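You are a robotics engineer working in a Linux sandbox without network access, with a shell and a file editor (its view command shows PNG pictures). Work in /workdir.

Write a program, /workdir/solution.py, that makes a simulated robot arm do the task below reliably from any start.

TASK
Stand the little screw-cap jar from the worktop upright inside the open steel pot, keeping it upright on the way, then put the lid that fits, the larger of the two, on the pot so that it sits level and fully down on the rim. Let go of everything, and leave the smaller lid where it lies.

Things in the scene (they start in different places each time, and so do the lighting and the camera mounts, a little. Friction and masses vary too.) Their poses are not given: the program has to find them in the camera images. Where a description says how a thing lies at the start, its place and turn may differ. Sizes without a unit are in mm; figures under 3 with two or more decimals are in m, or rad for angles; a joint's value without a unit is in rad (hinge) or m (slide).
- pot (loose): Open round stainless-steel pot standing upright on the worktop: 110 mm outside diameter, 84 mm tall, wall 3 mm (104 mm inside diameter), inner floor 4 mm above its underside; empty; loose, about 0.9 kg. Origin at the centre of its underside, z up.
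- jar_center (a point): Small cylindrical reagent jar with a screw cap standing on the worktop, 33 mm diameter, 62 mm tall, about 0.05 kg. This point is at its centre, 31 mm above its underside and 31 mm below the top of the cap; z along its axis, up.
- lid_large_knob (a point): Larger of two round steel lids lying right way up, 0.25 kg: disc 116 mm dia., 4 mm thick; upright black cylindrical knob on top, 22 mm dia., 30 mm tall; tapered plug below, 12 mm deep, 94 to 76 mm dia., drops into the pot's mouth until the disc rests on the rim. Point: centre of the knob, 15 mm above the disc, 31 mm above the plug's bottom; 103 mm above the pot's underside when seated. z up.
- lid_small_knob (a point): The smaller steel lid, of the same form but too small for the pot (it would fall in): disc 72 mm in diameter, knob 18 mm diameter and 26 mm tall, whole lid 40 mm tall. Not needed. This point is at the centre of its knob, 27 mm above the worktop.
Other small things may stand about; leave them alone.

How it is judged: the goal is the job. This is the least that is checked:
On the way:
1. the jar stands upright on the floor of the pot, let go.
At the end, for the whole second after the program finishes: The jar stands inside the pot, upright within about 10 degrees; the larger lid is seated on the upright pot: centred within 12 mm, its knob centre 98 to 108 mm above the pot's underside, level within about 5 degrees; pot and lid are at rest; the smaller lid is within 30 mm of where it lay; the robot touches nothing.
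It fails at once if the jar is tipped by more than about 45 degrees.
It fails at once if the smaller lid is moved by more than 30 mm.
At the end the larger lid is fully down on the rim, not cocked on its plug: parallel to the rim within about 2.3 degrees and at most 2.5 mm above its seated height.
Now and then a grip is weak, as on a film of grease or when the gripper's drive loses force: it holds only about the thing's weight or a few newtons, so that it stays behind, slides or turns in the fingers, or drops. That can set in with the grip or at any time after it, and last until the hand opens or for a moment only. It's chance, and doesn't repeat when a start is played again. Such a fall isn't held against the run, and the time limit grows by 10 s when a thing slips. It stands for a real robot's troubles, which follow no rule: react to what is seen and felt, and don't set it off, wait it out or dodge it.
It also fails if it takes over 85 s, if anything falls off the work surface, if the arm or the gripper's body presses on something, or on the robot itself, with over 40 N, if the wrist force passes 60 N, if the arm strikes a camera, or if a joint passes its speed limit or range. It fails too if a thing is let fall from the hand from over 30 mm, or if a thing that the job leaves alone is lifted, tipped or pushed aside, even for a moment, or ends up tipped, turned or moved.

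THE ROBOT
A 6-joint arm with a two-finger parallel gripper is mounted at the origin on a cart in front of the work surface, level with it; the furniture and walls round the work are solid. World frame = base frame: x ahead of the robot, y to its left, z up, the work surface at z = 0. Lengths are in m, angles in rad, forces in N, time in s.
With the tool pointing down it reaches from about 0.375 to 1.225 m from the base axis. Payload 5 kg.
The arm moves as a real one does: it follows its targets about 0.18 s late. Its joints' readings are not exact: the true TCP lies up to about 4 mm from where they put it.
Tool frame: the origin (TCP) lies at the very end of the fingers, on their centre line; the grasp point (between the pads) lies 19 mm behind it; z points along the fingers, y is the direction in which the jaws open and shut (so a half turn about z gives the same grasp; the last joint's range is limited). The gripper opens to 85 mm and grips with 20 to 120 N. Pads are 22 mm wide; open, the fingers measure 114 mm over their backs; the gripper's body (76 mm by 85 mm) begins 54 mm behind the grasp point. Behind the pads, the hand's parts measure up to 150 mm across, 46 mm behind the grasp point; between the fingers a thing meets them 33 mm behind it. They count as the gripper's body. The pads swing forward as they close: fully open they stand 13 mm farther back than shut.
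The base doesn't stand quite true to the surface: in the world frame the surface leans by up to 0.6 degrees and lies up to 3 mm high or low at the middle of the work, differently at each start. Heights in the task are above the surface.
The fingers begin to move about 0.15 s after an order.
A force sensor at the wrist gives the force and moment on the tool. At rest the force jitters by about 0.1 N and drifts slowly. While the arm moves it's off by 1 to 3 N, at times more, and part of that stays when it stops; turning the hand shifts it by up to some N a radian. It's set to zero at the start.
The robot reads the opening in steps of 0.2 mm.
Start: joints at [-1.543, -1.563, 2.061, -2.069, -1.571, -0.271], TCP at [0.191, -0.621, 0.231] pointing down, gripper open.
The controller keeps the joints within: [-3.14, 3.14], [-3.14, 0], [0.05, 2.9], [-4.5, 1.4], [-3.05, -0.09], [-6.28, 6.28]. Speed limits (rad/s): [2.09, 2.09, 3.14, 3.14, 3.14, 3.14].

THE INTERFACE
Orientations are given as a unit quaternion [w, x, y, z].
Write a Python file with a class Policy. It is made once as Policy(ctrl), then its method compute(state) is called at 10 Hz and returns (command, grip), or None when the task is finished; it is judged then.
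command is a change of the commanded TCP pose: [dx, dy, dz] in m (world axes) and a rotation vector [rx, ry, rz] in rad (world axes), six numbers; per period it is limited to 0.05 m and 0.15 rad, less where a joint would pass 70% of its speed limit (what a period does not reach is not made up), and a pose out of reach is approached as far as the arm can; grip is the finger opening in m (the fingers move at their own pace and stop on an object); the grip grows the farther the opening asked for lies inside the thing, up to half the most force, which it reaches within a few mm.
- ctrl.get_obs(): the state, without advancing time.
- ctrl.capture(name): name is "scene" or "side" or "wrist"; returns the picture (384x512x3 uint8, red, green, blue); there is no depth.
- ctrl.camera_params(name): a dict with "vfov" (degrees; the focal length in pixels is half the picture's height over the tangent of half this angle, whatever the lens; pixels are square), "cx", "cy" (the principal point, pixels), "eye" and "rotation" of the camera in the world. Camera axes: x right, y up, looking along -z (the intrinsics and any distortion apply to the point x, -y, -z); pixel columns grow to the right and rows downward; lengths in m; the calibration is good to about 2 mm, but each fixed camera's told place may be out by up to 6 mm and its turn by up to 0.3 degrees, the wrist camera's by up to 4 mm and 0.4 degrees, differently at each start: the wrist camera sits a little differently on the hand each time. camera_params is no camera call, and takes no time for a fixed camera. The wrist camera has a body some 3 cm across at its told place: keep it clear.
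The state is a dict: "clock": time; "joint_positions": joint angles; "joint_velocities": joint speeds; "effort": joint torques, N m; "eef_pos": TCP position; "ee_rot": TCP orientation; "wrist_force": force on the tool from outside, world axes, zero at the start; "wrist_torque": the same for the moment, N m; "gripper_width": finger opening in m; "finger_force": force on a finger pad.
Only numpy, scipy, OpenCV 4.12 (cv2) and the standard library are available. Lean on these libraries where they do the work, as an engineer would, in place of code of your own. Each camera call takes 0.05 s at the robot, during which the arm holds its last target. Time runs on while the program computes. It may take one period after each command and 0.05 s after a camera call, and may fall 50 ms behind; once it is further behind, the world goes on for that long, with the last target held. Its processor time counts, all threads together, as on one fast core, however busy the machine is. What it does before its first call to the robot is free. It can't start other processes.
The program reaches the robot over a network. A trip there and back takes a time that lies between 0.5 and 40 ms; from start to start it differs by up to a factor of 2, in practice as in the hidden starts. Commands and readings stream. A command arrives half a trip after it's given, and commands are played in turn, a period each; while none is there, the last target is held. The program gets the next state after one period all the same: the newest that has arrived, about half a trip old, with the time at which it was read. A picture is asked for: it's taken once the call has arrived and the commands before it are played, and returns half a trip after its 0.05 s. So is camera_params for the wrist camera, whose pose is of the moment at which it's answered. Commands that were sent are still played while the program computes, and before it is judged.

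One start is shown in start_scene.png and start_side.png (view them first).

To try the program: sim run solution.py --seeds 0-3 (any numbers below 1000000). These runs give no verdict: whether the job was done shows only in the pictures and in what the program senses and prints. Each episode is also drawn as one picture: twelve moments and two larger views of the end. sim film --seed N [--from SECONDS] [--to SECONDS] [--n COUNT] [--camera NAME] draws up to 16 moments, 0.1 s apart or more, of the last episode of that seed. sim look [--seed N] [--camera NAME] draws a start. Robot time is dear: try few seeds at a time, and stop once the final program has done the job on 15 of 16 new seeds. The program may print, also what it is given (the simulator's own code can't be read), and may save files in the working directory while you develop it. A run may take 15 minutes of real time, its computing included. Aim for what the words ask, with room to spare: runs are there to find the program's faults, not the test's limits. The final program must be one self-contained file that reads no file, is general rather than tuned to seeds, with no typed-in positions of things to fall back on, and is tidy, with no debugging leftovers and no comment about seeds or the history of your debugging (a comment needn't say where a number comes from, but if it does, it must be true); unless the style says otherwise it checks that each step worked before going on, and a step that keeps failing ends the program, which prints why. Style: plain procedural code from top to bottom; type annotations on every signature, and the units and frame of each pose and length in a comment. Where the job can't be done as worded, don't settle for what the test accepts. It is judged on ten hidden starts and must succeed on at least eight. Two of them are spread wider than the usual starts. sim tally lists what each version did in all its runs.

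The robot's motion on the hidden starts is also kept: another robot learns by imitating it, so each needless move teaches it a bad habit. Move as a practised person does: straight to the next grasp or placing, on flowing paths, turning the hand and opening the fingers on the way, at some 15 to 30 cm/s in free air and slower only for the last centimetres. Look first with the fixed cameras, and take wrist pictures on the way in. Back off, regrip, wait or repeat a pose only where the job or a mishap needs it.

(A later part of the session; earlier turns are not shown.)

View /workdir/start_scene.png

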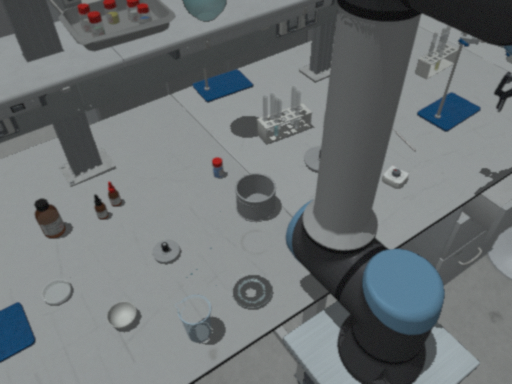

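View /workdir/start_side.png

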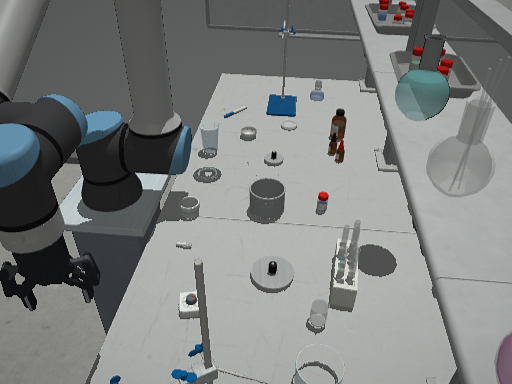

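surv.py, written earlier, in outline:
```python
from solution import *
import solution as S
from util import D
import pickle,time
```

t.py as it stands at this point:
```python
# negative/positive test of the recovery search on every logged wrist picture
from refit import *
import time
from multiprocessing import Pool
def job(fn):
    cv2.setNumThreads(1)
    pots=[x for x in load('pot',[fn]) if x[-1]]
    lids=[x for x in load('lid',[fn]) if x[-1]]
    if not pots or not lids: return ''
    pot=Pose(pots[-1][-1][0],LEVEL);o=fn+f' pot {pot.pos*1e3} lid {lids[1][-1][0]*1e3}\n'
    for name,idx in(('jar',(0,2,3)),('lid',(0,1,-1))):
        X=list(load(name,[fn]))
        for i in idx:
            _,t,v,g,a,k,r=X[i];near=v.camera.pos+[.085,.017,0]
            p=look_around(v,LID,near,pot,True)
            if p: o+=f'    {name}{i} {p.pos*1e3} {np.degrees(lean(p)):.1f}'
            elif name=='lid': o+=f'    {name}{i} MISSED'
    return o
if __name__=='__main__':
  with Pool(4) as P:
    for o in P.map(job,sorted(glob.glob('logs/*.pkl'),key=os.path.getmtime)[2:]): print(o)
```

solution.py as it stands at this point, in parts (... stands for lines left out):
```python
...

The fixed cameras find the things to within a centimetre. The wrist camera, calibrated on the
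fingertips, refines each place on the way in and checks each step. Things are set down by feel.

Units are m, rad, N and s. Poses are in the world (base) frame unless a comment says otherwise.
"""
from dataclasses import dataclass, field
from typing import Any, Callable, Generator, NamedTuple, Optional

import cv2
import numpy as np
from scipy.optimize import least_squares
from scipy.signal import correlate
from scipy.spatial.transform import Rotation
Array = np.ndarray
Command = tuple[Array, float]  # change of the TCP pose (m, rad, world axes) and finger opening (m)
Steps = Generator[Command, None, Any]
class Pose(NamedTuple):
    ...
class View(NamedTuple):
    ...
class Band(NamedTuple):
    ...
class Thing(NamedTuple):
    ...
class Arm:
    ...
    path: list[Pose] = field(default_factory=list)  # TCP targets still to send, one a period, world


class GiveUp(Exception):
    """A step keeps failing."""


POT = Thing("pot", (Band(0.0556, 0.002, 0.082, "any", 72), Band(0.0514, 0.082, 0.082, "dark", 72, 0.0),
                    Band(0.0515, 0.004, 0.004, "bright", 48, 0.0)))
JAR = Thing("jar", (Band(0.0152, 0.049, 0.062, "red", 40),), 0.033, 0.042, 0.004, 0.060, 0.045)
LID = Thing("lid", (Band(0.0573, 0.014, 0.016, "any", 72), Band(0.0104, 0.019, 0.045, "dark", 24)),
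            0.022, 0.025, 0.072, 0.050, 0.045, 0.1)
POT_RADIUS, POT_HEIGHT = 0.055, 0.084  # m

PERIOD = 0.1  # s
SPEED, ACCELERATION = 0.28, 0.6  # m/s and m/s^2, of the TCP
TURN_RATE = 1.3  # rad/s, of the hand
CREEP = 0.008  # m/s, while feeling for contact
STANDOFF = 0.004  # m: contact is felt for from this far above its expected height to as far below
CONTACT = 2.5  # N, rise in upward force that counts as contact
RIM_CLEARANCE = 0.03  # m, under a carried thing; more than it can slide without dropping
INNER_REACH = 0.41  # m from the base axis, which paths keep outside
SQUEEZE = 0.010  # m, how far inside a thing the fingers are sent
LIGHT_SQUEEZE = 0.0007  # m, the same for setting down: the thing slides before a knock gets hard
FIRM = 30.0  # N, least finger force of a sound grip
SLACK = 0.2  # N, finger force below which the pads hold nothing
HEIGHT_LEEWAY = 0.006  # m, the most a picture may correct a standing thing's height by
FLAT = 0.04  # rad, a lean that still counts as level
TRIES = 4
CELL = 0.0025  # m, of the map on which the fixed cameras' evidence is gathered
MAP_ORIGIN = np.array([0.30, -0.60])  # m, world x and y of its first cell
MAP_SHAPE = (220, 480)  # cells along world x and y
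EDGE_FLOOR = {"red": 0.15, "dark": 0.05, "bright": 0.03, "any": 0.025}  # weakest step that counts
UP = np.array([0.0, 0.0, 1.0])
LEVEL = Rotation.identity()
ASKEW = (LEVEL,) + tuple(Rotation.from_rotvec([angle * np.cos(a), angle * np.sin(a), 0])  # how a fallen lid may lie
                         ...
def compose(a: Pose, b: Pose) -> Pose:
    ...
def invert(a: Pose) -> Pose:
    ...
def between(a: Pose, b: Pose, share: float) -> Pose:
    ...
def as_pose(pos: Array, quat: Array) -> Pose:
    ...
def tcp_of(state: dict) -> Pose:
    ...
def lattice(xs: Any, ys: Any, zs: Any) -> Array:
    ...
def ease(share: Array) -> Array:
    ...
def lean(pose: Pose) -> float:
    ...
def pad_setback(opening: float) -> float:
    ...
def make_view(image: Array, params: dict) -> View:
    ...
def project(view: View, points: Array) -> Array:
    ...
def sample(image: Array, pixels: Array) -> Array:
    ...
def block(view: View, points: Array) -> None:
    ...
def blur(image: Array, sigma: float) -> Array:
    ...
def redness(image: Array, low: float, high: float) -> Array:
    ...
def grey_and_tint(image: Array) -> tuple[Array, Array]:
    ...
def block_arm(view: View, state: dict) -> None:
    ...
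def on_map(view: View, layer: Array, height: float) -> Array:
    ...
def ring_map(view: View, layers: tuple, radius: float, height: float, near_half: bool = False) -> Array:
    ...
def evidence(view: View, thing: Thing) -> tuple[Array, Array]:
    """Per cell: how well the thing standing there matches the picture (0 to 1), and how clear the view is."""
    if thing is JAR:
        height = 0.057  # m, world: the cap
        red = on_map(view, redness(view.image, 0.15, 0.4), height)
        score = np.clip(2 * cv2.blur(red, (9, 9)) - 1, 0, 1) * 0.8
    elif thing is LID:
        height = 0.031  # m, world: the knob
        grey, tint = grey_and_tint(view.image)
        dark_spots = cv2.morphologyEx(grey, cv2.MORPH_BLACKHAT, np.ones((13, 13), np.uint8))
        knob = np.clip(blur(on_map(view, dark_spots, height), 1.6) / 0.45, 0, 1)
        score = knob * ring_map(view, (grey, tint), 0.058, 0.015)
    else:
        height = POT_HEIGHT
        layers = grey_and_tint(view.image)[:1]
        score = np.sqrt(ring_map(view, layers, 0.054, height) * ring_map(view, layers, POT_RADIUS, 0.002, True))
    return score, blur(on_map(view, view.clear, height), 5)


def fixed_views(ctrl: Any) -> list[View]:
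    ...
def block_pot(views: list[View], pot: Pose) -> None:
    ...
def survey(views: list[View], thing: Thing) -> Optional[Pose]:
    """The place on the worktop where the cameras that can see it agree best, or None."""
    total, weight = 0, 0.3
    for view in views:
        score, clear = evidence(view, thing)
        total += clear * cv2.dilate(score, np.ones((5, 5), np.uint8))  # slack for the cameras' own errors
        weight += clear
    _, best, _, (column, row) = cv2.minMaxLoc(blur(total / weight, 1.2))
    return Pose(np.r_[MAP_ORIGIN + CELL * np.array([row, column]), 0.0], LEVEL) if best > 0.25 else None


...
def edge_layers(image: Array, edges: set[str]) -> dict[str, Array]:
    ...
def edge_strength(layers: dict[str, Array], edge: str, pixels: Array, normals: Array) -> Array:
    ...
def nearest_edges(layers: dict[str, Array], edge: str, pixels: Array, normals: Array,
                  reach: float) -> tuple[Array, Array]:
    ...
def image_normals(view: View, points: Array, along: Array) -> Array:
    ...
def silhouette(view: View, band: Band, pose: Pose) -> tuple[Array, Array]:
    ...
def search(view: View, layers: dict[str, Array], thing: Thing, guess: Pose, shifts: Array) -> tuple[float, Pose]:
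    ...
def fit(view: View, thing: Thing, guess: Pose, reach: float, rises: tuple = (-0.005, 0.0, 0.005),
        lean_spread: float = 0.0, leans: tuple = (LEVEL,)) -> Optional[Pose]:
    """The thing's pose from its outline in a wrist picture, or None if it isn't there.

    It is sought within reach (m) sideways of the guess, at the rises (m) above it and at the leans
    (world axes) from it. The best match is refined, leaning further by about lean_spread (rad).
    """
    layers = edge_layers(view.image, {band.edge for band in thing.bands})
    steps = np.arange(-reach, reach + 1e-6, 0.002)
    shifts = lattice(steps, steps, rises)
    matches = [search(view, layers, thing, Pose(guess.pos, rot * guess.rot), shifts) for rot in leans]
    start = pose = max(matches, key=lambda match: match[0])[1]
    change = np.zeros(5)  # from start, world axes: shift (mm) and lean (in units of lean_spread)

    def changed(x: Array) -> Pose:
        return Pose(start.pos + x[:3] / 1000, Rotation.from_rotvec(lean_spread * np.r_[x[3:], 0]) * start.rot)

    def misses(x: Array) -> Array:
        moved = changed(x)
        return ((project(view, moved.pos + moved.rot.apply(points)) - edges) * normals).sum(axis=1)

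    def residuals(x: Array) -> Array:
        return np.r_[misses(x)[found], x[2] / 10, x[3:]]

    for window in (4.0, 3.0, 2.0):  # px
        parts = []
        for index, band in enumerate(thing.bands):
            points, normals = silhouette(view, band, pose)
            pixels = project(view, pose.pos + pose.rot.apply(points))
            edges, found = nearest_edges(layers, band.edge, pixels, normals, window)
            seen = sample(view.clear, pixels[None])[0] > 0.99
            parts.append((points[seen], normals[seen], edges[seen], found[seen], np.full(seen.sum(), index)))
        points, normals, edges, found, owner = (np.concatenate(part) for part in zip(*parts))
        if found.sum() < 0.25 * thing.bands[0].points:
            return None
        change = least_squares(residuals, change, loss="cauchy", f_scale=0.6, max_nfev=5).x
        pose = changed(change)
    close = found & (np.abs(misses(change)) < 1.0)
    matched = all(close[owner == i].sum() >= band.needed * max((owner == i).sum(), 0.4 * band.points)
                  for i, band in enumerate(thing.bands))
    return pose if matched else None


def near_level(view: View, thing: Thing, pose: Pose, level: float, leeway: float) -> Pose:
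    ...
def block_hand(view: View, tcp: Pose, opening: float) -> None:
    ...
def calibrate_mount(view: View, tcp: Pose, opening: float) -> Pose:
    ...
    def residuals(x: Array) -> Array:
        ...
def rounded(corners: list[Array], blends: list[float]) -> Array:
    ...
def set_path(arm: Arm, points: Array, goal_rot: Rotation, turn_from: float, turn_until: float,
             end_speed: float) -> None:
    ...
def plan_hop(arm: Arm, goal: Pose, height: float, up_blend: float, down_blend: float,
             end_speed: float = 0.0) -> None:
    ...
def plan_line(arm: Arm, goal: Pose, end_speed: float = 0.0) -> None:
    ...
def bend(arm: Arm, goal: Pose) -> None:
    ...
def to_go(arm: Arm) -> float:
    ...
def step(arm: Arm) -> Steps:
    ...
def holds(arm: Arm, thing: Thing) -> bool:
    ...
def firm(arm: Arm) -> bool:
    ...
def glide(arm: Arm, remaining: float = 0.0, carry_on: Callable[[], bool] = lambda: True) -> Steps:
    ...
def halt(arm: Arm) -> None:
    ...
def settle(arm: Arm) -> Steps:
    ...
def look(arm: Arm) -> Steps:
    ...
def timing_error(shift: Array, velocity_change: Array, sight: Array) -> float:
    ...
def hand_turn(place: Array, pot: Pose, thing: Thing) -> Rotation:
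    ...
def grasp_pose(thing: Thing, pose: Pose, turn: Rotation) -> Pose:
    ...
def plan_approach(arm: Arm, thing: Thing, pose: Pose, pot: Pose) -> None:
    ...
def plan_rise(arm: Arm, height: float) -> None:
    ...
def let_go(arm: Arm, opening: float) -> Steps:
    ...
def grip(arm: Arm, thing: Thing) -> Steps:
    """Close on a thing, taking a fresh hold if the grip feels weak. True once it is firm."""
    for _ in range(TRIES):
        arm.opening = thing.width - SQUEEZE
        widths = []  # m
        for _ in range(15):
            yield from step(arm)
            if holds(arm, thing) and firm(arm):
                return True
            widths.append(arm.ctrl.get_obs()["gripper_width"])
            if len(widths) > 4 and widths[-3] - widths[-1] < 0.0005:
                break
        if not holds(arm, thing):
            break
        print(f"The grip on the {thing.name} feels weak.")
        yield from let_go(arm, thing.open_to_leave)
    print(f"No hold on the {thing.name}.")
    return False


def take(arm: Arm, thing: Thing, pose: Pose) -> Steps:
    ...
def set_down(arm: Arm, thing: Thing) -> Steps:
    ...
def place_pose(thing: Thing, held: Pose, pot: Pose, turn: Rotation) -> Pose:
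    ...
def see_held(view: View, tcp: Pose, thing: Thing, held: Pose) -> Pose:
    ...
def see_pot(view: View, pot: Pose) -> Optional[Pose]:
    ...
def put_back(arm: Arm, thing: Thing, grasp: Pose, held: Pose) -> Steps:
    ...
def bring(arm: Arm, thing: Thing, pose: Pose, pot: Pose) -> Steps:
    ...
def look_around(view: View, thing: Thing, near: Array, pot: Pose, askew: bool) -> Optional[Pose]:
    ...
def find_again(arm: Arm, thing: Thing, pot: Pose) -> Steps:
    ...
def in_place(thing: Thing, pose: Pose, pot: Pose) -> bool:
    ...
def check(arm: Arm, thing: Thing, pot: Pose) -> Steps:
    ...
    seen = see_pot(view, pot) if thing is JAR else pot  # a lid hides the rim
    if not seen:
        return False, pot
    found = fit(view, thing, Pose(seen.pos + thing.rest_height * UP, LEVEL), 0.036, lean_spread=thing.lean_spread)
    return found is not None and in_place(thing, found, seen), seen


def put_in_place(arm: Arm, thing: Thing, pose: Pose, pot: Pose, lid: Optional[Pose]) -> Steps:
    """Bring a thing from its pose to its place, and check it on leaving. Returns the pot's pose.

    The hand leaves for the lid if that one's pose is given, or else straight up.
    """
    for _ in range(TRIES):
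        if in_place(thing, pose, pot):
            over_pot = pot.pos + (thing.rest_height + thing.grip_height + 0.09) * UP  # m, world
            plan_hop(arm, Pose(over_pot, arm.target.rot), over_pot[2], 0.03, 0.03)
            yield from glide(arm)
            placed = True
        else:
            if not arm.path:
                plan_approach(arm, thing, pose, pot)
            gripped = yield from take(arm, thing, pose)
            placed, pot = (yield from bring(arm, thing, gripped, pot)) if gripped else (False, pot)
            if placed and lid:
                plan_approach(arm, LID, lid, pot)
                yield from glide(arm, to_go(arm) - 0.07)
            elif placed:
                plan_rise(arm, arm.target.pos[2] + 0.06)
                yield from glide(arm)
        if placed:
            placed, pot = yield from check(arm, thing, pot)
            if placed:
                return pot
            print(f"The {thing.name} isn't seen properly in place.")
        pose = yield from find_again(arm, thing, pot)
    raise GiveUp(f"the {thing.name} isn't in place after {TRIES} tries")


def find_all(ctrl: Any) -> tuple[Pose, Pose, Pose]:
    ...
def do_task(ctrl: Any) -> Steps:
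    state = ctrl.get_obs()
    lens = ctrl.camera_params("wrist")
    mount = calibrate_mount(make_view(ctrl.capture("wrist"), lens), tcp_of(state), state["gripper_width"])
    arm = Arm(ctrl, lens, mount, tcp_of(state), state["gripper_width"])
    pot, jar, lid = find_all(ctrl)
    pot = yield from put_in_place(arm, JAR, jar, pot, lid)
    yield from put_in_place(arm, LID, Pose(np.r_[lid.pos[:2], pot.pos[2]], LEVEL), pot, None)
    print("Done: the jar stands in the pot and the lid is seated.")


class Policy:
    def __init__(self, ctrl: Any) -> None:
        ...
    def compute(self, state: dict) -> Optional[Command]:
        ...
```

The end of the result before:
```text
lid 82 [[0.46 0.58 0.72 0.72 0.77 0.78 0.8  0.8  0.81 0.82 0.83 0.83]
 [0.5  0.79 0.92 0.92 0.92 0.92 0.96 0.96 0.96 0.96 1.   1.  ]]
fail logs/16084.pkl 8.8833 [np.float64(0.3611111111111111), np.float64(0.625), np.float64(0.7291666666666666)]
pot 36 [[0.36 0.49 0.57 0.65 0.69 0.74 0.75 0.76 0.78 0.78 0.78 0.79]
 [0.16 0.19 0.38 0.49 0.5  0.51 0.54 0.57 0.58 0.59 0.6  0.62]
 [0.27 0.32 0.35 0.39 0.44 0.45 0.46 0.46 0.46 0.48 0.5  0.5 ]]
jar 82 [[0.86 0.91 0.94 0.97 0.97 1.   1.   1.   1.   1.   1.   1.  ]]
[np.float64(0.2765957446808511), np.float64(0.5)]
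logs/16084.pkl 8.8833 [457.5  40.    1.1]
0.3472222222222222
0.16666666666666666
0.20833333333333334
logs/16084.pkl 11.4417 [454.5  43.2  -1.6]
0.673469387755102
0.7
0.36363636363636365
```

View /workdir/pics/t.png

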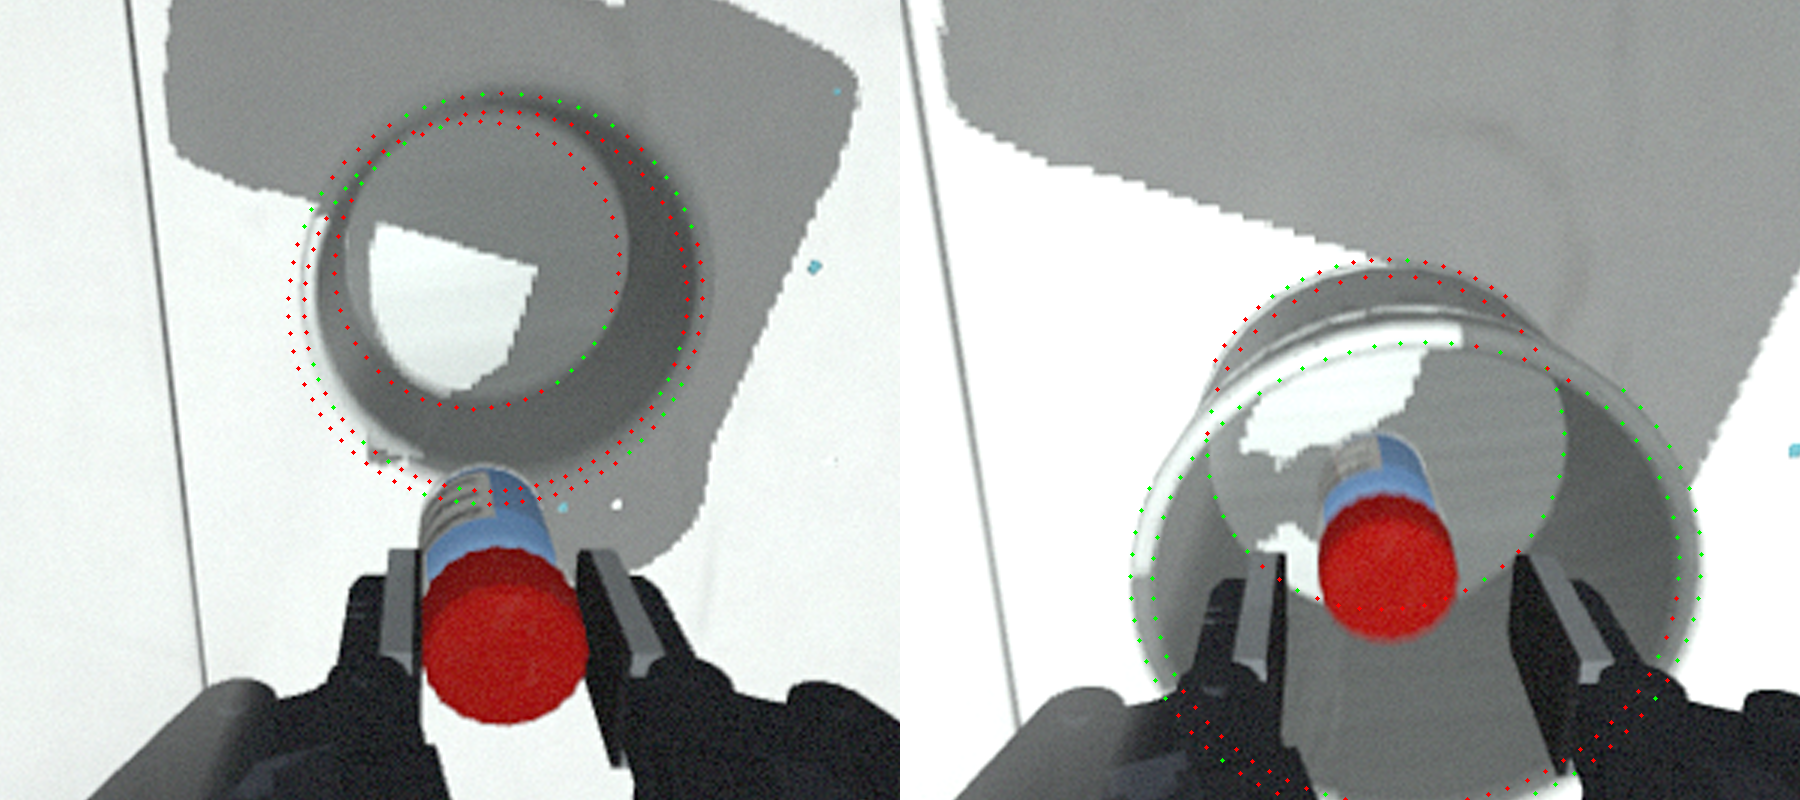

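```bash
cd /workdir; python3 - <<'E'
s=open('solution.py').read()
def rep(a,b):
    global s
    assert s.count(a)==1,a
    s=s.replace(a,b)
rep('0.082, "any", 72), Band','0.082, "any", 72, 0.25), Band')
rep('"dark", 24))','"dark", 24, 0.65))')
rep("return pose if matched else None","return pose if matched and close.mean() > 0.42 else None")
rep('''pot: Pose, lid: Optional[Pose]) -> Steps:''','''pot: Pose, to_lid: Optional[Array]) -> Steps:''')
rep("The hand leaves for the lid if that one's pose is given, or else straight up.","The hand leaves for the lid if its offset from the pot (m, world axes) is given, or else straight up.")
rep('''    for _ in range(TRIES):
        if in_place''','''    for attempt in range(TRIES):
        if in_place''')
rep('''            placed, pot = (yield from bring''','''            if gripped and thing is JAR and attempt == 0:  # the fixed cameras err alike on the jar and the pot
                pot = Pose(pot.pos + gripped.pos - pose.pos, LEVEL)
            placed, pot = (yield from bring''')
rep('''            if placed and lid:
                plan_approach(arm, LID, lid, pot)''','''            if placed and to_lid is not None:
                plan_approach(arm, LID, Pose(pot.pos + to_lid, LEVEL), pot)''')
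rep('''    pot = yield from put_in_place(arm, JAR, jar, pot, lid)
    yield from put_in_place(arm, LID, Pose(np.r_[lid.pos[:2], pot.pos[2]], LEVEL), pot, None)''','''    to_lid = lid.pos - pot.pos  # m, world axes
    pot = yield from put_in_place(arm, JAR, jar, pot, to_lid)
    yield from put_in_place(arm, LID, Pose(pot.pos + to_lid, LEVEL), pot, None)''')
open('solution.py','w').write(s)
E
sed -n '/^# ---- Paths/,$p' solution.py
```

```text
# ---- Paths ----

def rounded(corners: list[Array], blends: list[float]) -> Array:
    """Close-set points (m, world) along a polyline, each inner corner rounded over up to its blend (m)."""
    share = np.linspace(0, 1, 25)[:, None]
    legs = np.maximum(np.linalg.norm(np.diff(corners, axis=0), axis=1), 1e-6)
    room = np.r_[legs[0], legs[1:-1] / 2, legs[-1]]
    points = [corners[0][None]]
    for i, blend in enumerate(blends):
        before, corner, after = corners[i:i + 3]
        entry = corner + (before - corner) * min(blend, room[i]) / legs[i]
        leave = corner + (after - corner) * min(blend, room[i + 1]) / legs[i + 1]
        points.append((1 - share) ** 2 * entry + 2 * share * (1 - share) * corner + share ** 2 * leave)
    points = np.concatenate(points + [corners[-1][None]])
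    length = np.r_[0, np.cumsum(np.linalg.norm(np.diff(points, axis=0), axis=1))]
    even = np.linspace(0, length[-1], max(int(length[-1] / 0.002), 4))
    return np.stack([np.interp(even, length, axis) for axis in points.T], axis=1)


def set_path(arm: Arm, points: Array, goal_rot: Rotation, turn_from: float, turn_until: float,
             end_speed: float) -> None:
    """Time evenly spaced points (m, world) into the arm's path, which ends at end_speed (m/s).

    The hand turns between turn_from (m) after the path's start and turn_until (m) before its end.
    """
    gap = max(np.linalg.norm(np.diff(points, axis=0), axis=1).mean(), 1e-6)
    done = gap * np.arange(len(points))
    left = done[-1] - done
    turn = (goal_rot * arm.target.rot.inv()).as_rotvec()
    turn_from, turn_until = min(turn_from, 0.4 * done[-1]), min(turn_until, 0.4 * done[-1])
    turned = ease((done - turn_from) / (done[-1] - turn_from - turn_until))
    curvature = np.linalg.norm(np.gradient(np.gradient(points, axis=0), axis=0), axis=1) / gap ** 2
    speed = np.minimum.reduce([np.full(len(points), SPEED), np.sqrt(1.5 * ACCELERATION / (curvature + 1e-6)),
                               TURN_RATE * gap / (np.linalg.norm(turn) * np.gradient(turned) + 1e-9),
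                               0.025 + 3.5 * left])
    speed[0], speed[-1] = 0.0, end_speed
    speed = np.sqrt((speed ** 2 + 2 * ACCELERATION * np.abs(done[:, None] - done)).min(axis=1))
    clock = np.r_[0, np.cumsum(2 * gap / (speed[1:] + speed[:-1]))]
    ticks = np.linspace(0, clock[-1], int(np.ceil(clock[-1] / PERIOD)) + 1)[1:]
    places = np.stack([np.interp(ticks, clock, axis) for axis in points.T], axis=1)
    rots = Rotation.from_rotvec(np.interp(ticks, clock, turned)[:, None] * turn) * arm.target.rot
    arm.path = [Pose(place, rots[i]) for i, place in enumerate(places)]


def plan_hop(arm: Arm, goal: Pose, height: float, up_blend: float, down_blend: float,
             end_speed: float = 0.0) -> None:
    """Plan a flowing path up to a height (m, world), across and down to the goal; blends are in m."""
    start = arm.target.pos
    first, last = np.r_[start[:2], max(start[2], height)], np.r_[goal.pos[:2], max(goal.pos[2], height)]
    corners, blends = [start, first, last, goal.pos], [up_blend, down_blend]
    chord = last - first
    share = -first[:2] @ chord[:2] / max(chord[:2] @ chord[:2], 1e-9)
    nearest = first + share * chord  # m, world: where the crossing comes closest to the base axis
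    radius = np.linalg.norm(nearest[:2])
    if 0.1 < share < 0.9 and radius < INNER_REACH:
        corners.insert(2, np.r_[nearest[:2] * (INNER_REACH + 0.6 * (INNER_REACH - radius)) / radius, nearest[2]])
        blends.insert(1, 0.25)
    set_path(arm, rounded(corners, blends), goal.rot, first[2] - start[2], last[2] - goal.pos[2] + 0.03, end_speed)


def plan_line(arm: Arm, goal: Pose, end_speed: float = 0.0) -> None:
    """Plan a straight path to the goal."""
    set_path(arm, rounded([arm.target.pos, goal.pos], []), goal.rot, 0.0, 0.0, end_speed)


def bend(arm: Arm, goal: Pose) -> None:
    """Ease the rest of the path over so that it ends at a better-known goal."""
    arm.path = arm.path or [arm.target]
    end = arm.path[-1]
    shift, turn = goal.pos - end.pos, (goal.rot * end.rot.inv()).as_rotvec()
    ticks = np.arange(1, len(arm.path) + 1)
    early, late = ease(ticks / min(len(ticks), 5)), ease(ticks / len(ticks))
    arm.path = [Pose(pose.pos + shift * [a, a, b], Rotation.from_rotvec(a * turn) * pose.rot)
                for pose, a, b in zip(arm.path, early, late)]


def to_go(arm: Arm) -> float:
    """The length (m) of the rest of the path."""
    return float(np.linalg.norm(np.diff([arm.target.pos] + [pose.pos for pose in arm.path], axis=0), axis=1).sum())


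# ---- Acting ----

def step(arm: Arm) -> Steps:
    """Spend one period: on the path's next pose, or holding still when there is none."""
    old = arm.target
    if arm.path:
        arm.target = arm.path.pop(0)
    yield np.r_[arm.target.pos - old.pos, (arm.target.rot * old.rot.inv()).as_rotvec()], arm.opening


def holds(arm: Arm, thing: Thing) -> bool:
    return abs(arm.ctrl.get_obs()["gripper_width"] - thing.width) < 0.005


def firm(arm: Arm) -> bool:
    return arm.ctrl.get_obs()["finger_force"] > FIRM


def glide(arm: Arm, remaining: float = 0.0, carry_on: Callable[[], bool] = lambda: True) -> Steps:
    """Follow the path until no more than remaining (m) is left. False as soon as carry_on says no."""
    while carry_on():
        if not arm.path or 0 < to_go(arm) <= remaining:
            return True
        yield from step(arm)
    return False


def halt(arm: Arm) -> None:
    """Drop the rest of the path, and take back any descent that the arm has yet to make."""
    lag = arm.ctrl.get_obs()["eef_pos"][2] + 0.001 - arm.target.pos[2]  # m
    arm.path = [Pose(arm.target.pos + np.clip(lag, 0, 0.045) * UP, arm.target.rot)]


def settle(arm: Arm) -> Steps:
    """Finish the path and let the arm catch up."""
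    yield from glide(arm)
    for _ in range(6):
        if np.linalg.norm(arm.ctrl.get_obs()["eef_pos"] - arm.target.pos) < 0.002:
            break
        yield from step(arm)


def look(arm: Arm) -> Steps:
    """Take a wrist picture without stopping. Returns its view, and the TCP's pose and velocity (m/s, world)."""
    before = arm.ctrl.get_obs()
    image = arm.ctrl.capture("wrist")
    after = arm.ctrl.get_obs()
    if arm.path:
        yield from step(arm)
    span = max(after["clock"] - before["clock"], 0.05)  # s
    tcp = between(tcp_of(before), tcp_of(after), 1 - arm.picture_age / span)
    view = make_view(image, arm.lens)._replace(camera=compose(tcp, arm.mount))
    block_hand(view, tcp, before["gripper_width"])
    return view, tcp, (after["eef_pos"] - before["eef_pos"]) / span


def timing_error(shift: Array, velocity_change: Array, sight: Array) -> float:
    """How much older (s) than assumed the wrist pictures are.

    It shows as a standing thing's shift (m), across the first line of sight, between two pictures
    whose TCP velocities differ by velocity_change (m/s). All three are in world axes.
    """
    across = velocity_change - sight * (velocity_change @ sight) / (sight @ sight)
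    return float(np.clip(shift @ across / (across @ across + 0.06 ** 2), -0.03, 0.03))


def hand_turn(place: Array, pot: Pose, thing: Thing) -> Rotation:
    """The hand's orientation for taking a thing at a place (m, world).

    The low-hanging wrist camera faces the robot, away from the back of the bench, and the hand
    turns from there only as far as the fingers need to clear the pot.
    """
    half_size = np.array([0.02, thing.open_to_take / 2 + 0.034])  # m, tool x and y, at the knuckles
    options = []
    for yaw in np.radians(np.arange(-90, 91, 10)):
        rot = Rotation.from_euler("xz", [np.pi, np.pi + yaw])
        outside = np.maximum(np.abs(rot.inv().apply(pot.pos - place)[:2]) - half_size, 0)
        room = np.linalg.norm(outside) - POT_RADIUS  # m
        options.append((abs(yaw) + 200 * max(0.015 - room, 0), rot))
    return min(options, key=lambda option: option[0])[1]


def grasp_pose(thing: Thing, pose: Pose, turn: Rotation) -> Pose:
    """The TCP's pose for gripping a thing at a pose, with the hand leaning as the thing does."""
    return compose(pose, Pose(thing.grip_height * UP, turn))


def plan_approach(arm: Arm, thing: Thing, pose: Pose, pot: Pose) -> None:
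    """Plan the way to gripping a thing at a pose: straight down if the hand is over it already."""
    grasp = grasp_pose(thing, pose, hand_turn(pose.pos, pot, thing))
    offset = arm.target.pos - grasp.pos  # m, world axes
    if np.linalg.norm(offset[:2]) < 0.01 and (grasp.rot * arm.target.rot.inv()).magnitude() < 0.3:
        plan_line(arm, grasp)
    else:
        plan_hop(arm, grasp, max(POT_HEIGHT, grasp.pos[2]) + 0.06, 0.05, 0.06)


def plan_rise(arm: Arm, height: float) -> None:
    """Plan a path straight up to at least a height (m, world)."""
    plan_line(arm, Pose(np.r_[arm.target.pos[:2], max(height, arm.target.pos[2])], arm.target.rot))


def let_go(arm: Arm, opening: float) -> Steps:
    """Open the fingers to an opening (m), and wait until they are well on their way."""
    width = arm.ctrl.get_obs()["gripper_width"]
    arm.opening = opening
    for _ in range(15):
        yield from step(arm)
        if arm.ctrl.get_obs()["gripper_width"] > min(width + 0.003, opening - 0.002):
            return
    raise GiveUp("the fingers don't open")


def grip(arm: Arm, thing: Thing) -> Steps:
    """Close on a thing, taking a fresh hold if the grip feels weak. True once it is firm."""
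    for _ in range(TRIES):
        arm.opening = thing.width - SQUEEZE
        widths = []  # m
        for _ in range(15):
            yield from step(arm)
            if holds(arm, thing) and firm(arm):
                return True
            widths.append(arm.ctrl.get_obs()["gripper_width"])
            if len(widths) > 4 and widths[-3] - widths[-1] < 0.0005:
                break
        if not holds(arm, thing):
            break
        print(f"The grip on the {thing.name} feels weak.")
        yield from let_go(arm, thing.open_to_leave)
    print(f"No hold on the {thing.name}.")
    return False


def take(arm: Arm, thing: Thing, pose: Pose) -> Steps:
    """Fly the planned approach, correcting it by sight, and grip. Returns the thing's pose, or None."""
    arm.opening = thing.open_to_take
    turn = pose.rot.inv() * arm.path[-1].rot
    level = pose.pos[2]  # m, world
    far = None
    if to_go(arm) > 0.125:
        yield from glide(arm, 0.125)
        far_view, _, far_velocity = yield from look(arm)
        far = fit(far_view, thing, pose, 0.024)
    if far:
        pose = near_level(far_view, thing, far, level, 0.0)
        bend(arm, grasp_pose(thing, pose, turn))

    yield from glide(arm, 0.05)
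    view, _, velocity = yield from look(arm)
    near = fit(view, thing, pose, 0.014 if far else 0.024)
    if not near:
        print(f"The {thing.name} isn't where it was expected.")
        return None
    if far:
        late = timing_error(near.pos - pose.pos, velocity - far_velocity, pose.pos - far_view.camera.pos)
        arm.picture_age += late
        near = Pose(near.pos - late * velocity, near.rot)
    pose = near_level(view, thing, near, level, HEIGHT_LEEWAY)
    bend(arm, grasp_pose(thing, pose, turn))
    yield from glide(arm)
    return pose if (yield from grip(arm, thing)) else None


def set_down(arm: Arm, thing: Thing) -> Steps:
    """Finish a path that ends STANDOFF above contact, creep on until the thing is borne, and let go."""
    end = arm.path[-1] if arm.path else arm.target
    depths = np.arange(1, round(2 * STANDOFF / (CREEP * PERIOD)) + 1) * CREEP * PERIOD  # m
    arm.path += [Pose(end.pos - depth * UP, end.rot) for depth in depths]
    forces = []  # N, upward
    while arm.path:
        state = arm.ctrl.get_obs()
        above = state["eef_pos"][2] - end.pos[2]  # m
        if above < 0.05 and firm(arm):
            arm.opening = thing.width - LIGHT_SQUEEZE
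        forces.append(state["wrist_force"][2])
        threshold = CONTACT if above < 0.004 else 3 * CONTACT  # the sensor errs more at speed
        if forces[-1] > np.median(forces[-5:]) + threshold or state["finger_force"] < SLACK:
            halt(arm)
            break
        yield from step(arm)
    yield from let_go(arm, thing.open_to_leave)


def place_pose(thing: Thing, held: Pose, pot: Pose, turn: Rotation) -> Pose:
    """The TCP's pose that has a thing, held at a pose in the tool frame, upright just above its place."""
    righting = Rotation.align_vectors([UP], [(turn * held.rot).apply(UP)])[0]
    rot = righting * turn if righting.magnitude() > FLAT else turn
    return Pose(pot.pos + (thing.rest_height + STANDOFF) * UP - rot.apply(held.pos), rot)


def see_held(view: View, tcp: Pose, thing: Thing, held: Pose) -> Pose:
    """The pose in the tool frame of a thing gripped at held, which may have slid or turned since."""
    found = fit(view, thing, compose(tcp, held), 0.006, tuple(np.arange(-0.021, 0.007, 0.003)), thing.lean_spread)
    if not found:
        return held
    seen = compose(invert(tcp), found)
    if seen.pos[2] - held.pos[2] > 0.004:
        print(f"The {thing.name} has slid in the fingers.")
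        return seen
    return Pose(np.r_[seen.pos[:2], (seen.pos[2] + held.pos[2]) / 2], seen.rot)  # two estimates of one depth


def see_pot(view: View, pot: Pose) -> Optional[Pose]:
    """The open pot's pose in a wrist picture, its height averaged with the one known so far."""
    found = fit(view, POT, pot, 0.024)
    if not found:
        return None
    found = near_level(view, POT, found, pot.pos[2], HEIGHT_LEEWAY)
    return Pose(np.r_[found.pos[:2], (found.pos[2] + pot.pos[2]) / 2], LEVEL)


def put_back(arm: Arm, thing: Thing, grasp: Pose, held: Pose) -> Steps:
    """Stop lifting and, if the thing is still held, set it down where the TCP gripped it at grasp."""
    halt(arm)
    for _ in range(3):
        yield from step(arm)
    if not holds(arm, thing):
        return
    view, tcp, _ = yield from look(arm)
    slide = see_held(view, tcp, thing, held).pos[2] - held.pos[2]  # m, along the fingers
    plan_line(arm, Pose(grasp.pos + (STANDOFF + slide) * UP, grasp.rot), CREEP)
    if (yield from glide(arm, 0.03, lambda: holds(arm, thing))):
        yield from set_down(arm, thing)


def bring(arm: Arm, thing: Thing, pose: Pose, pot: Pose) -> Steps:
    """Carry the gripped thing from its pose to the pot and let go. Returns (success, the pot's pose)."""
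    grasp = arm.target
    turn = pose.rot.inv() * grasp.rot
    held = compose(invert(grasp), pose)  # tool frame
    if pose.pos[2] < 0.02:  # taken off the worktop, which tells that surface's level
        pot = Pose(np.r_[pot.pos[:2], pose.pos[2] if thing is JAR else (pose.pos[2] + pot.pos[2]) / 2], LEVEL)
    goal = place_pose(thing, held, pot, turn)
    height = max(pot.pos[2] + POT_HEIGHT, pose.pos[2]) + RIM_CLEARANCE + thing.grip_height  # m, world
    plan_hop(arm, goal, height, 0.055, 0.06 if thing is JAR else 0.025, CREEP)
    lift = min(0.05, height - grasp.pos[2] - 0.01)  # m of path

    if not (yield from glide(arm, to_go(arm) - lift, lambda: holds(arm, thing) and firm(arm))):
        print(f"The grip on the {thing.name} gave way while lifting.")
        yield from put_back(arm, thing, grasp, held)
        return False, pot

    if (yield from glide(arm, height - goal.pos[2], lambda: holds(arm, thing))):
        view, tcp, _ = yield from look(arm)
        held = see_held(view, tcp, thing, held)
        if thing is JAR:
            pot = see_pot(view, pot) or pot
        bend(arm, place_pose(thing, held, pot, turn))
    if not (yield from glide(arm, 0.03, lambda: holds(arm, thing))):
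        print(f"The {thing.name} slipped out of the fingers.")
        return False, pot
    yield from set_down(arm, thing)
    return True, pot


def look_around(view: View, thing: Thing, near: Array, pot: Pose, askew: bool) -> Optional[Pose]:
    """A fallen thing's pose: in or on the pot, or on the worktop near a place (m, world)."""
    below = Pose(np.r_[near[:2], pot.pos[2]], LEVEL)
    if thing is LID:
        if np.linalg.norm(near[:2] - pot.pos[:2]) < 0.12:
            on_pot = Pose(pot.pos + LID.rest_height * UP, LEVEL)
            found = fit(view, LID, on_pot, 0.04, (-0.006, 0.0, 0.006, 0.012), LID.lean_spread, ASKEW)
            if found:
                return found
        block_pot([view], pot)
    found = fit(view, thing, below, 0.12, (0.0,), thing.lean_spread)
    if not found and thing is LID and askew:
        found = fit(view, LID, below, 0.07, (0.008,), LID.lean_spread, ASKEW)
    if found and lean(found) < FLAT:
        return near_level(view, thing, Pose(found.pos, LEVEL), pot.pos[2], HEIGHT_LEEWAY)
    return found


def find_again(arm: Arm, thing: Thing, pot: Pose) -> Steps:
    """After a mishap: open the hand and find the thing, first under it, then with the fixed cameras."""
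    halt(arm)
    near = arm.ctrl.get_obs()["eef_pos"]  # m, world
    yield from let_go(arm, thing.open_to_leave)
    for height in (0.0, 0.19):  # m, world
        if height > arm.target.pos[2]:
            plan_rise(arm, height)
        yield from settle(arm)
        view, _, _ = yield from look(arm)
        found = look_around(view, thing, near, pot, askew=height > 0)
        if found:
            return found
    views = fixed_views(arm.ctrl)
    block_pot(views, pot)
    found = survey(views, thing)
    if not found:
        raise GiveUp(f"the {thing.name} can't be found the right way up")
    return Pose(np.r_[found.pos[:2], pot.pos[2]], LEVEL)


def in_place(thing: Thing, pose: Pose, pot: Pose) -> bool:
    """Whether the jar stands on the pot's floor, or the lid lies flat on its rim."""
    offset = pose.pos - pot.pos - thing.rest_height * UP  # m, world axes
    if thing is JAR:
        return np.linalg.norm(offset[:2]) < 0.04 and abs(offset[2]) < 0.015
    return np.linalg.norm(offset[:2]) < 0.012 and abs(offset[2]) < 0.007 and lean(pose) < FLAT


def check(arm: Arm, thing: Thing, pot: Pose) -> Steps:
    """Look at the pot from above. Returns (whether the thing is in place, the pot's pose)."""
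    view, _, _ = yield from look(arm)
    seen = see_pot(view, pot) if thing is JAR else pot  # a lid hides the rim
    if not seen:
        return False, pot
    found = fit(view, thing, Pose(seen.pos + thing.rest_height * UP, LEVEL), 0.036, lean_spread=thing.lean_spread)
    return found is not None and in_place(thing, found, seen), seen


def put_in_place(arm: Arm, thing: Thing, pose: Pose, pot: Pose, to_lid: Optional[Array]) -> Steps:
    """Bring a thing from its pose to its place, and check it on leaving. Returns the pot's pose.

    The hand leaves for the lid if its offset from the pot (m, world axes) is given, or else straight up.
    """
    for attempt in range(TRIES):
        if in_place(thing, pose, pot):
            over_pot = pot.pos + (thing.rest_height + thing.grip_height + 0.09) * UP  # m, world
            plan_hop(arm, Pose(over_pot, arm.target.rot), over_pot[2], 0.03, 0.03)
            yield from glide(arm)
            placed = True
        else:
            if not arm.path:
                plan_approach(arm, thing, pose, pot)
            gripped = yield from take(arm, thing, pose)
            if gripped and thing is JAR and attempt == 0:  # the fixed cameras err alike on the jar and the pot
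                pot = Pose(pot.pos + gripped.pos - pose.pos, LEVEL)
            placed, pot = (yield from bring(arm, thing, gripped, pot)) if gripped else (False, pot)
            if placed and to_lid is not None:
                plan_approach(arm, LID, Pose(pot.pos + to_lid, LEVEL), pot)
                yield from glide(arm, to_go(arm) - 0.07)
            elif placed:
                plan_rise(arm, arm.target.pos[2] + 0.06)
                yield from glide(arm)
        if placed:
            placed, pot = yield from check(arm, thing, pot)
            if placed:
                return pot
            print(f"The {thing.name} isn't seen properly in place.")
        pose = yield from find_again(arm, thing, pot)
    raise GiveUp(f"the {thing.name} isn't in place after {TRIES} tries")


def find_all(ctrl: Any) -> tuple[Pose, Pose, Pose]:
    """The poses of the pot, the jar and the larger lid, from the fixed cameras."""
    for _ in range(TRIES):
        views = fixed_views(ctrl)
        pot = survey(views, POT)
        if pot:
            block_pot(views, pot)
            jar, lid = survey(views, JAR), survey(views, LID)
            if jar and lid:
                return pot, jar, lid
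    raise GiveUp("the fixed cameras don't show the pot, the jar and the larger lid")


def do_task(ctrl: Any) -> Steps:
    state = ctrl.get_obs()
    lens = ctrl.camera_params("wrist")
    mount = calibrate_mount(make_view(ctrl.capture("wrist"), lens), tcp_of(state), state["gripper_width"])
    arm = Arm(ctrl, lens, mount, tcp_of(state), state["gripper_width"])
    pot, jar, lid = find_all(ctrl)
    to_lid = lid.pos - pot.pos  # m, world axes
    pot = yield from put_in_place(arm, JAR, jar, pot, to_lid)
    yield from put_in_place(arm, LID, Pose(pot.pos + to_lid, LEVEL), pot, None)
    print("Done: the jar stands in the pot and the lid is seated.")


class Policy:
    def __init__(self, ctrl: Any) -> None:
        cv2.setNumThreads(1)
        self.steps = do_task(ctrl)

    def compute(self, state: dict) -> Optional[Command]:
        try:
            return next(self.steps, None)
        except GiveUp as reason:
            print(f"Giving up: {reason}.")
            return None
```

```bash
cd /workdir; python3 - <<'E'
s=open('solution.py').read()
def rep(a,b):
    global s
    assert s.count(a)==1,a
    s=s.replace(a,b)
rep("score = np.clip(2 * cv2.blur(red, (9, 9)) - 1, 0, 1) * 0.8","score = np.clip(2 * cv2.blur(red, (11, 11)) - 1, 0, 0.8)  # only something as wide as the cap fills this")
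rep("if best > 0.25 else None","if best > 0.3 else None")
a=s.index('def glide');b=s.index('def halt')
s=s[:a]+'''def glide(arm: Arm, remaining: float = 0.0, load: Optional[Thing] = None, firmly: bool = False) -> Steps:
    """Follow the path until no more than remaining (m) is left. False as soon as the load isn't held (firmly)."""
    while not load or (holds(arm, load) and (firm(arm) or not firmly)):
        if not arm.path or 0 < to_go(arm) <= remaining:
            return True
        yield from step(arm)
    return False


'''+s[b:]
rep("lambda: holds(arm, thing) and firm(arm)","thing, firmly=True")
s=s.replace("lambda: holds(arm, thing)","thing").replace("Any, Callable, ","Any, ")
rep("key=lambda match: match[0]","key=itemgetter(0)");rep("key=lambda option: option[0]","key=itemgetter(0)")
rep("from typing","from operator import itemgetter\nfrom typing")
a=s.index('def find_all');b=s.index('def do_task')
s=s[:a]+'''def find_all(arm: Arm) -> Steps:
    """The poses of the pot, the jar and the larger lid, from the fixed cameras.

    If one of them doesn't show, the arm may be hiding it: it swings toward the work for another look.
    """
    pot = jar = lid = None
    for attempt in range(3):
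        if attempt:
            swing = Pose(np.zeros(3), Rotation.from_euler("z", 0.75))  # rad, about the base axis
            plan_line(arm, Pose(compose(swing, arm.target).pos, arm.target.rot))
            yield from settle(arm)
        views = fixed_views(arm.ctrl)
        pot = pot or survey(views, POT)
        if pot:
            block_pot(views, pot)
        jar, lid = jar or survey(views, JAR), lid or survey(views, LID)
        if pot and jar and lid:
            return pot, jar, lid
    raise GiveUp("the fixed cameras don't show the pot, the jar and the larger lid")


'''+s[b:]
rep('''            swing = Pose(np.zeros(3), Rotation.from_euler("z", 0.75))  # rad, about the base axis
            plan_line(arm, Pose(compose(swing, arm.target).pos, arm.target.rot))''','''            swing = Rotation.from_euler("z", 0.8)  # rad, about the base axis
            plan_line(arm, Pose(swing.apply(arm.target.pos), arm.target.rot))''')
rep("= find_all(ctrl)","= yield from find_all(arm)")
rep('''    if pose.pos[2] < 0.02:  # taken off the worktop, which tells that surface's level
        pot = Pose(np.r_[pot.pos[:2], pose.pos[2] if thing is JAR else (pose.pos[2] + pot.pos[2]) / 2], LEVEL)
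''','''    if abs(pose.pos[2] - pot.pos[2]) < 0.01 and lean(pose) < FLAT:  # it stood on the worktop, as the pot does
        pot = Pose(np.r_[pot.pos[:2], (pose.pos[2] + pot.pos[2]) / 2], LEVEL)
''')
open('solution.py','w').write(s)
E
cat > t.py <<'E'
from surv import *
import glob,os
for fn in sorted(glob.glob('logs/*.pkl'),key=os.path.getmtime):
    X=pickle.load(open(fn,'rb'))['fixed'][:2]
    views=[make_view(x[1],x[2]) for x in X]
    for v in views: block_arm(v,X[0][3])
    a=margins(views,POT);pot=survey(views,POT);block_pot(views,pot)
    print(a,'|',margins(views,JAR),'|',margins(views,LID))
E
python3 t.py
python3 mkdev.py slide; sim run dev.py --seeds 15
python3 mkdev.py drop "WHO=LID;ZMIN=.11;DIST=.075"; sim run dev.py --seeds 18
python3 mkdev.py drop "WHO=LID;ZMIN=.11;DIST=.035"; sim run dev.py --seeds 20
python3 mkdev.py drop "WHO=JAR;ZMIN=.047;DIST=1"; sim run dev.py --seeds 19
```

```text
pot 0.512 +0.060 0.71/0.29@0.49,+0.09 0.83*1.0 0.85*1.0 | jar 0.652 +0.172 0.68/0.25@0.76,+0.30 0.80*1.0 0.80*1.0 | lid 0.422 +0.293 0.69/0.15@0.42,+0.26 0.83*1.0 0.76*1.0
pot 0.550 +0.073 0.66/0.20@0.77,-0.14 0.90*1.0 0.63*1.0 | jar 0.600 +0.345 0.70/0.15@0.76,+0.31 0.80*1.0 0.80*1.0 | lid 0.502 -0.105 0.64/0.21@0.35,-0.43 0.71*1.0 0.77*1.0
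pot 0.458 -0.045 0.68/0.19@0.56,-0.05 0.74*1.0 0.86*1.0 | jar 0.508 -0.362 0.62/0.21@0.77,+0.30 0.00*0.0 0.80*1.0 | lid 0.562 +0.052 0.71/0.25@0.36,-0.42 0.84*1.0 0.82*1.0
pot 0.557 -0.080 0.79/0.21@0.68,-0.23 0.92*1.0 0.90*1.0 | jar 0.575 +0.155 0.69/0.25@0.76,+0.31 0.80*1.0 0.80*1.0 | lid 0.570 -0.287 0.64/0.18@0.62,+0.10 0.50*0.4 0.90*1.0
pot 0.440 -0.068 0.74/0.18@0.74,-0.34 0.80*1.0 0.91*1.0 | jar 0.695 -0.030 0.69/0.15@0.76,+0.31 0.80*1.0 0.80*1.0 | lid 0.537 +0.260 0.73/0.15@0.58,-0.23 0.87*1.0 0.83*1.0
pot 0.465 +0.068 0.61/0.19@0.77,-0.27 0.87*1.0 0.59*1.0 | jar 0.560 -0.052 0.68/0.27@0.76,+0.32 0.80*1.0 0.80*1.0 | lid 0.597 -0.202 0.54/0.19@0.60,-0.24 0.73*1.0 0.54*1.0
pot 0.460 +0.040 0.80/0.19@0.80,-0.11 0.94*1.0 0.90*1.0 | jar 0.583 -0.385 0.62/0.06@0.76,+0.33 0.00*0.0 0.80*1.0 | lid 0.677 -0.002 0.70/0.25@0.35,-0.41 0.78*1.0 0.83*1.0
pot 0.453 -0.007 0.77/0.19@0.42,+0.02 0.91*1.0 0.87*1.0 | jar 0.573 +0.098 0.70/0.26@0.77,+0.31 0.80*1.0 0.80*1.0 | lid 0.562 -0.395 0.64/0.16@0.36,-0.40 0.00*0.0 0.84*1.0
pot 0.480 +0.038 0.72/0.18@0.48,+0.07 0.90*1.0 0.83*1.0 | jar 0.620 -0.117 0.69/0.14@0.77,+0.30 0.80*1.0 0.80*1.0 | lid 0.605 -0.225 0.67/0.14@0.38,+0.42 0.76*1.0 0.80*1.0
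pot 0.492 -0.030 0.76/0.23@0.73,-0.12 0.90*1.0 0.86*1.0 | jar 0.595 -0.155 0.70/0.23@0.76,+0.31 0.80*1.0 0.80*1.0 | lid 0.647 +0.218 0.66/0.23@0.61,+0.03 0.77*1.0 0.75*1.0
pot 0.438 +0.015 0.75/0.17@0.41,+0.04 0.87*1.0 0.87*1.0 | jar 0.617 +0.165 0.69/0.17@0.76,+0.33 0.80*1.0 0.80*1.0 | lid 0.477 -0.267 0.63/0.14@0.35,-0.43 0.01*0.0 0.82*1.0
pot 0.422 +0.042 0.59/0.19@0.45,-0.35 0.71*1.0 0.67*1.0 | jar 0.485 +0.280 0.69/0.26@0.76,+0.31 0.80*1.0 0.80*1.0 | lid 0.600 +0.030 0.52/0.23@0.35,-0.42 0.48*1.0 0.74*1.0
pot 0.477 +0.118 0.79/0.20@0.42,+0.32 0.93*1.0 0.88*1.0 | jar 0.620 -0.120 0.69/0.19@0.76,+0.31 0.80*1.0 0.80*1.0 | lid 0.422 +0.307 0.39/0.19@0.76,-0.26 0.52*1.0 0.39*1.0
pot 0.522 +0.055 0.77/0.19@0.73,-0.13 0.91*1.0 0.87*1.0 | jar 0.578 -0.165 0.70/0.26@0.76,+0.31 0.80*1.0 0.80*1.0 | lid 0.545 +0.330 0.50/0.12@0.77,-0.28 0.62*1.0 0.55*1.0
pot 0.545 +0.025 0.69/0.20@0.39,+0.02 0.85*1.0 0.77*1.0 | jar 0.677 +0.030 0.68/0.21@0.76,+0.31 0.80*1.0 0.80*1.0 | lid 0.588 -0.147 0.69/0.12@0.56,+0.29 0.82*1.0 0.82*1.0
pot 0.522 -0.030 0.73/0.25@0.50,-0.01 0.88*1.0 0.87*1.0 | jar 0.625 -0.045 0.69/0.20@0.76,+0.31 0.80*1.0 0.80*1.0 | lid 0.562 +0.123 0.48/0.17@0.73,-0.23 0.71*1.0 0.39*1.0
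pot 0.545 -0.062 0.67/0.17@0.74,-0.34 0.85*1.0 0.71*1.0 | jar 0.515 +0.250 0.69/0.24@0.76,+0.31 0.80*1.0 0.80*1.0 | lid 0.610 +0.188 0.69/0.20@0.59,+0.16 0.82*1.0 0.81*1.0
pot 0.458 +0.040 0.75/0.18@0.49,+0.02 0.89*1.0 0.90*1.0 | jar 0.715 +0.018 0.69/0.26@0.76,+0.31 0.80*1.0 0.80*1.0 | lid 0.475 +0.330 0.66/0.19@0.35,-0.42 0.79*1.0 0.74*1.0
pot 0.427 +0.055 0.76/0.17@0.40,+0.08 0.92*1.0 0.88*1.0 | jar 0.645 +0.295 0.69/0.21@0.76,+0.31 0.80*1.0 0.80*1.0 | lid 0.593 -0.282 0.49/0.16@0.62,+0.07 0.44*0.3 0.66*1.0
seed 15: ran (17.73 s, 0.22 s of it while the program computed)
  peaks (forces smoothed over 0.04 s; joint_speed as a share of its limit): {'wrist_N': 40.31, 'joint_speed': 0.45}
  printed:
    4.2 jar [658.4, 314.3, -30.2] d=[ 13.4  19.3 -30.2] lean 0.0
    4.7 jar [645.1, 299.9, -7.5] d=[ 2.6 -1.1 -7.5] lean 0.0
    7.6 jar [468.8, 105.6, 111.7] d=[-2.2 -0.2  3.4] lean 0.0
    7.6 pot [429.1, 59.3, -4.4] d=[1.8 0.3 1. ] lean 0.0
    9.5 pot [426.3, 59.6, -0.8] d=[-2.8  0.3  4.1] lean 0.0
    9.5 jar [430.0, 58.7, 1.8] d=[ 3.8 -0.9  0.6] lean 0.0
    11.0 lid [598.2, -279.9, -13.6] d=[  6.9  -2.  -10.7] lean 0.0
    11.4 lid [595.5, -277.5, -9.0] d=[ 1.7  0.6 -6.1] lean 0.0
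    14.7 lid [437.9, 35.2, 108.9] d=[-1.2  0.1  1.4] lean 0.8
    16.4 lid [427.1, 59.8, 66.5] d=[ 0.8  0.1 -0.2] lean 1.1
    Done: the jar stands in the pot and the lid is seated.
    log 7645
seed 15 drawn, picture: /workdir/pics/film_40_15.png
1 run
seed 18: ran (23.18 s, 1.7 s of it while the program computed)
  peaks (forces smoothed over 0.04 s; joint_speed as a share of its limit): {'wrist_N': 17.16, 'joint_speed': 0.47}
  printed:
    3.9 jar [638.7, 159.1, 2.1] d=[-3.8 -0.9  2.1] lean 0.0
    4.2 jar [638.6, 159.1, 2.9] d=[-1.2 -0.8  2.9] lean 0.0
    6.7 jar [518.3, 72.9, 114.9] d=[-0.1 -0.3 -1.3] lean 0.0
    6.7 pot [470.7, 39.4, 2.0] d=[ 2.1  0.3 -0.9] lean 0.0
    9.4 pot [470.6, 39.8, 1.1] d=[-0.1  0.4 -1.4] lean 0.0
    9.4 jar [471.4, 39.2, 5.7] d=[ 0.8 -0.5 -0.1] lean 0.0
    9.9 lid [631.3, 43.5, 2.2] d=[-4.3 -3.8  0.5] lean 0.0
    10.4 lid [632.2, 43.0, 0.8] d=[ 0.7 -0.5 -0.9] lean 0.0
    12.9 lid None
    The lid slipped out of the fingers.
    13.7 lid None
    13.8 lid None
    15.7 lid None
    15.8 lid [596.1, 23.4, 1.7] d=[117.9 -16.5   0.4] lean 0.7
    16.6 lid [598.3, 22.6, 1.0] d=[ 2.1 -0.8 -0.6] lean 0.0
    17.0 lid [596.9, 22.5, 1.8] d=[-1.1 -0.1  0.1] lean 0.0
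    19.4 lid [495.5, 36.5, 112.6] d=[ 0.7  0.1 -1.8] lean 0.3
    21.8 lid [471.4, 39.6, 71.2] d=[ 0.8 -0.1 -2.7] lean 0.4
    Done: the jar stands in the pot and the lid is seated.
    log 20112
seed 18 drawn, picture: /workdir/pics/film_41_18.png
1 run
seed 20: ran (18.42 s, 0.96 s of it while the program computed)
  peaks (forces smoothed over 0.04 s; joint_speed as a share of its limit): {'wrist_N': 21.1, 'joint_speed': 0.56}
  printed:
    3.3 jar [655.3, -173.1, 5.0] d=[-9.7  9.4  5. ] lean 0.0
    3.7 jar [657.9, -171.2, 2.4] d=[-0.2  0.2  2.4] lean 0.0
    5.8 jar [593.3, -130.2, 114.0] d=[-0.5 -0.4 -0. ] lean 0.0
    5.9 pot [538.2, -102.4, 0.1] d=[-2.4 -6.5 -1.5] lean 0.0
    8.4 pot [539.4, -102.6, 0.6] d=[ 1.1 -0.2 -0.2] lean 0.0
    8.4 jar [538.9, -103.3, 6.6] d=[-0.5 -0.8  1.9] lean 0.0
    9.1 lid [573.5, -280.0, 0.4] d=[ 4.1  5.1 -0.3] lean 0.0
    9.6 lid [572.6, -280.4, -0.0] d=[-0.7 -0.5 -0.7] lean 0.0
    12.0 lid None
    The lid slipped out of the fingers.
    12.8 lid [541.0, -112.6, 74.1] d=[  1.6 -10.    1.8] lean 5.7
    13.0 lid [541.2, -112.5, 74.0] d=[ 0.2  0.1 -0.1] lean 5.7
    14.7 lid [540.2, -110.9, 102.0] d=[-0.6 -0.1  0.1] lean 4.6
    17.1 lid [540.3, -103.2, 71.8] d=[ 1.  -0.6 -0.5] lean 1.0
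    Done: the jar stands in the pot and the lid is seated.
    log 68979
seed 20 drawn, picture: /workdir/pics/film_42_20.png
1 run
seed 19: ran (19.43 s)
  peaks (forces smoothed over 0.04 s; joint_speed as a share of its limit): {'wrist_N': 31.28, 'joint_speed': 0.47}
  printed:
    3.6 jar [718.9, 19.9, -8.9] d=[ 3.9  2.4 -8.9] lean 0.0
    3.9 jar [712.6, 14.6, -0.1] d=[-1.4 -2.9 -0.1] lean 0.0
    The grip on the jar gave way while lifting.
    5.7 jar [710.8, 15.2, 0.6] d=[-1.6  1.3 -1.5] lean 0.0
    5.8 jar [710.8, 15.3, 0.4] d=[ 0.1  0.  -0.2] lean 0.0
    8.5 jar [500.7, 32.1, 111.3] d=[ 0.  -0.3 -0.9] lean 0.0
    8.5 pot [454.8, 42.9, 0.0] d=[ 0.1  6.4 -1.2] lean 0.0
    11.2 pot [454.4, 43.2, -0.6] d=[-0.4  0.3 -1.3] lean 0.0
    11.2 jar [456.8, 42.7, 3.7] d=[ 2.3 -0.5 -0.3] lean 0.0
    12.2 lid None
    12.7 lid [472.6, 327.0, 0.6] d=[ 0.7 -6.2  0.6] lean 0.0
    15.6 lid [457.7, 73.8, 112.5] d=[ 0.8 -0.1 -1. ] lean 0.4
    18.1 lid [455.4, 42.9, 70.6] d=[ 1.  -0.3 -1.7] lean 0.4
    Done: the jar stands in the pot and the lid is seated.
    log 16084
seed 19 drawn, picture: /workdir/pics/film_43_19.png
1 run
```

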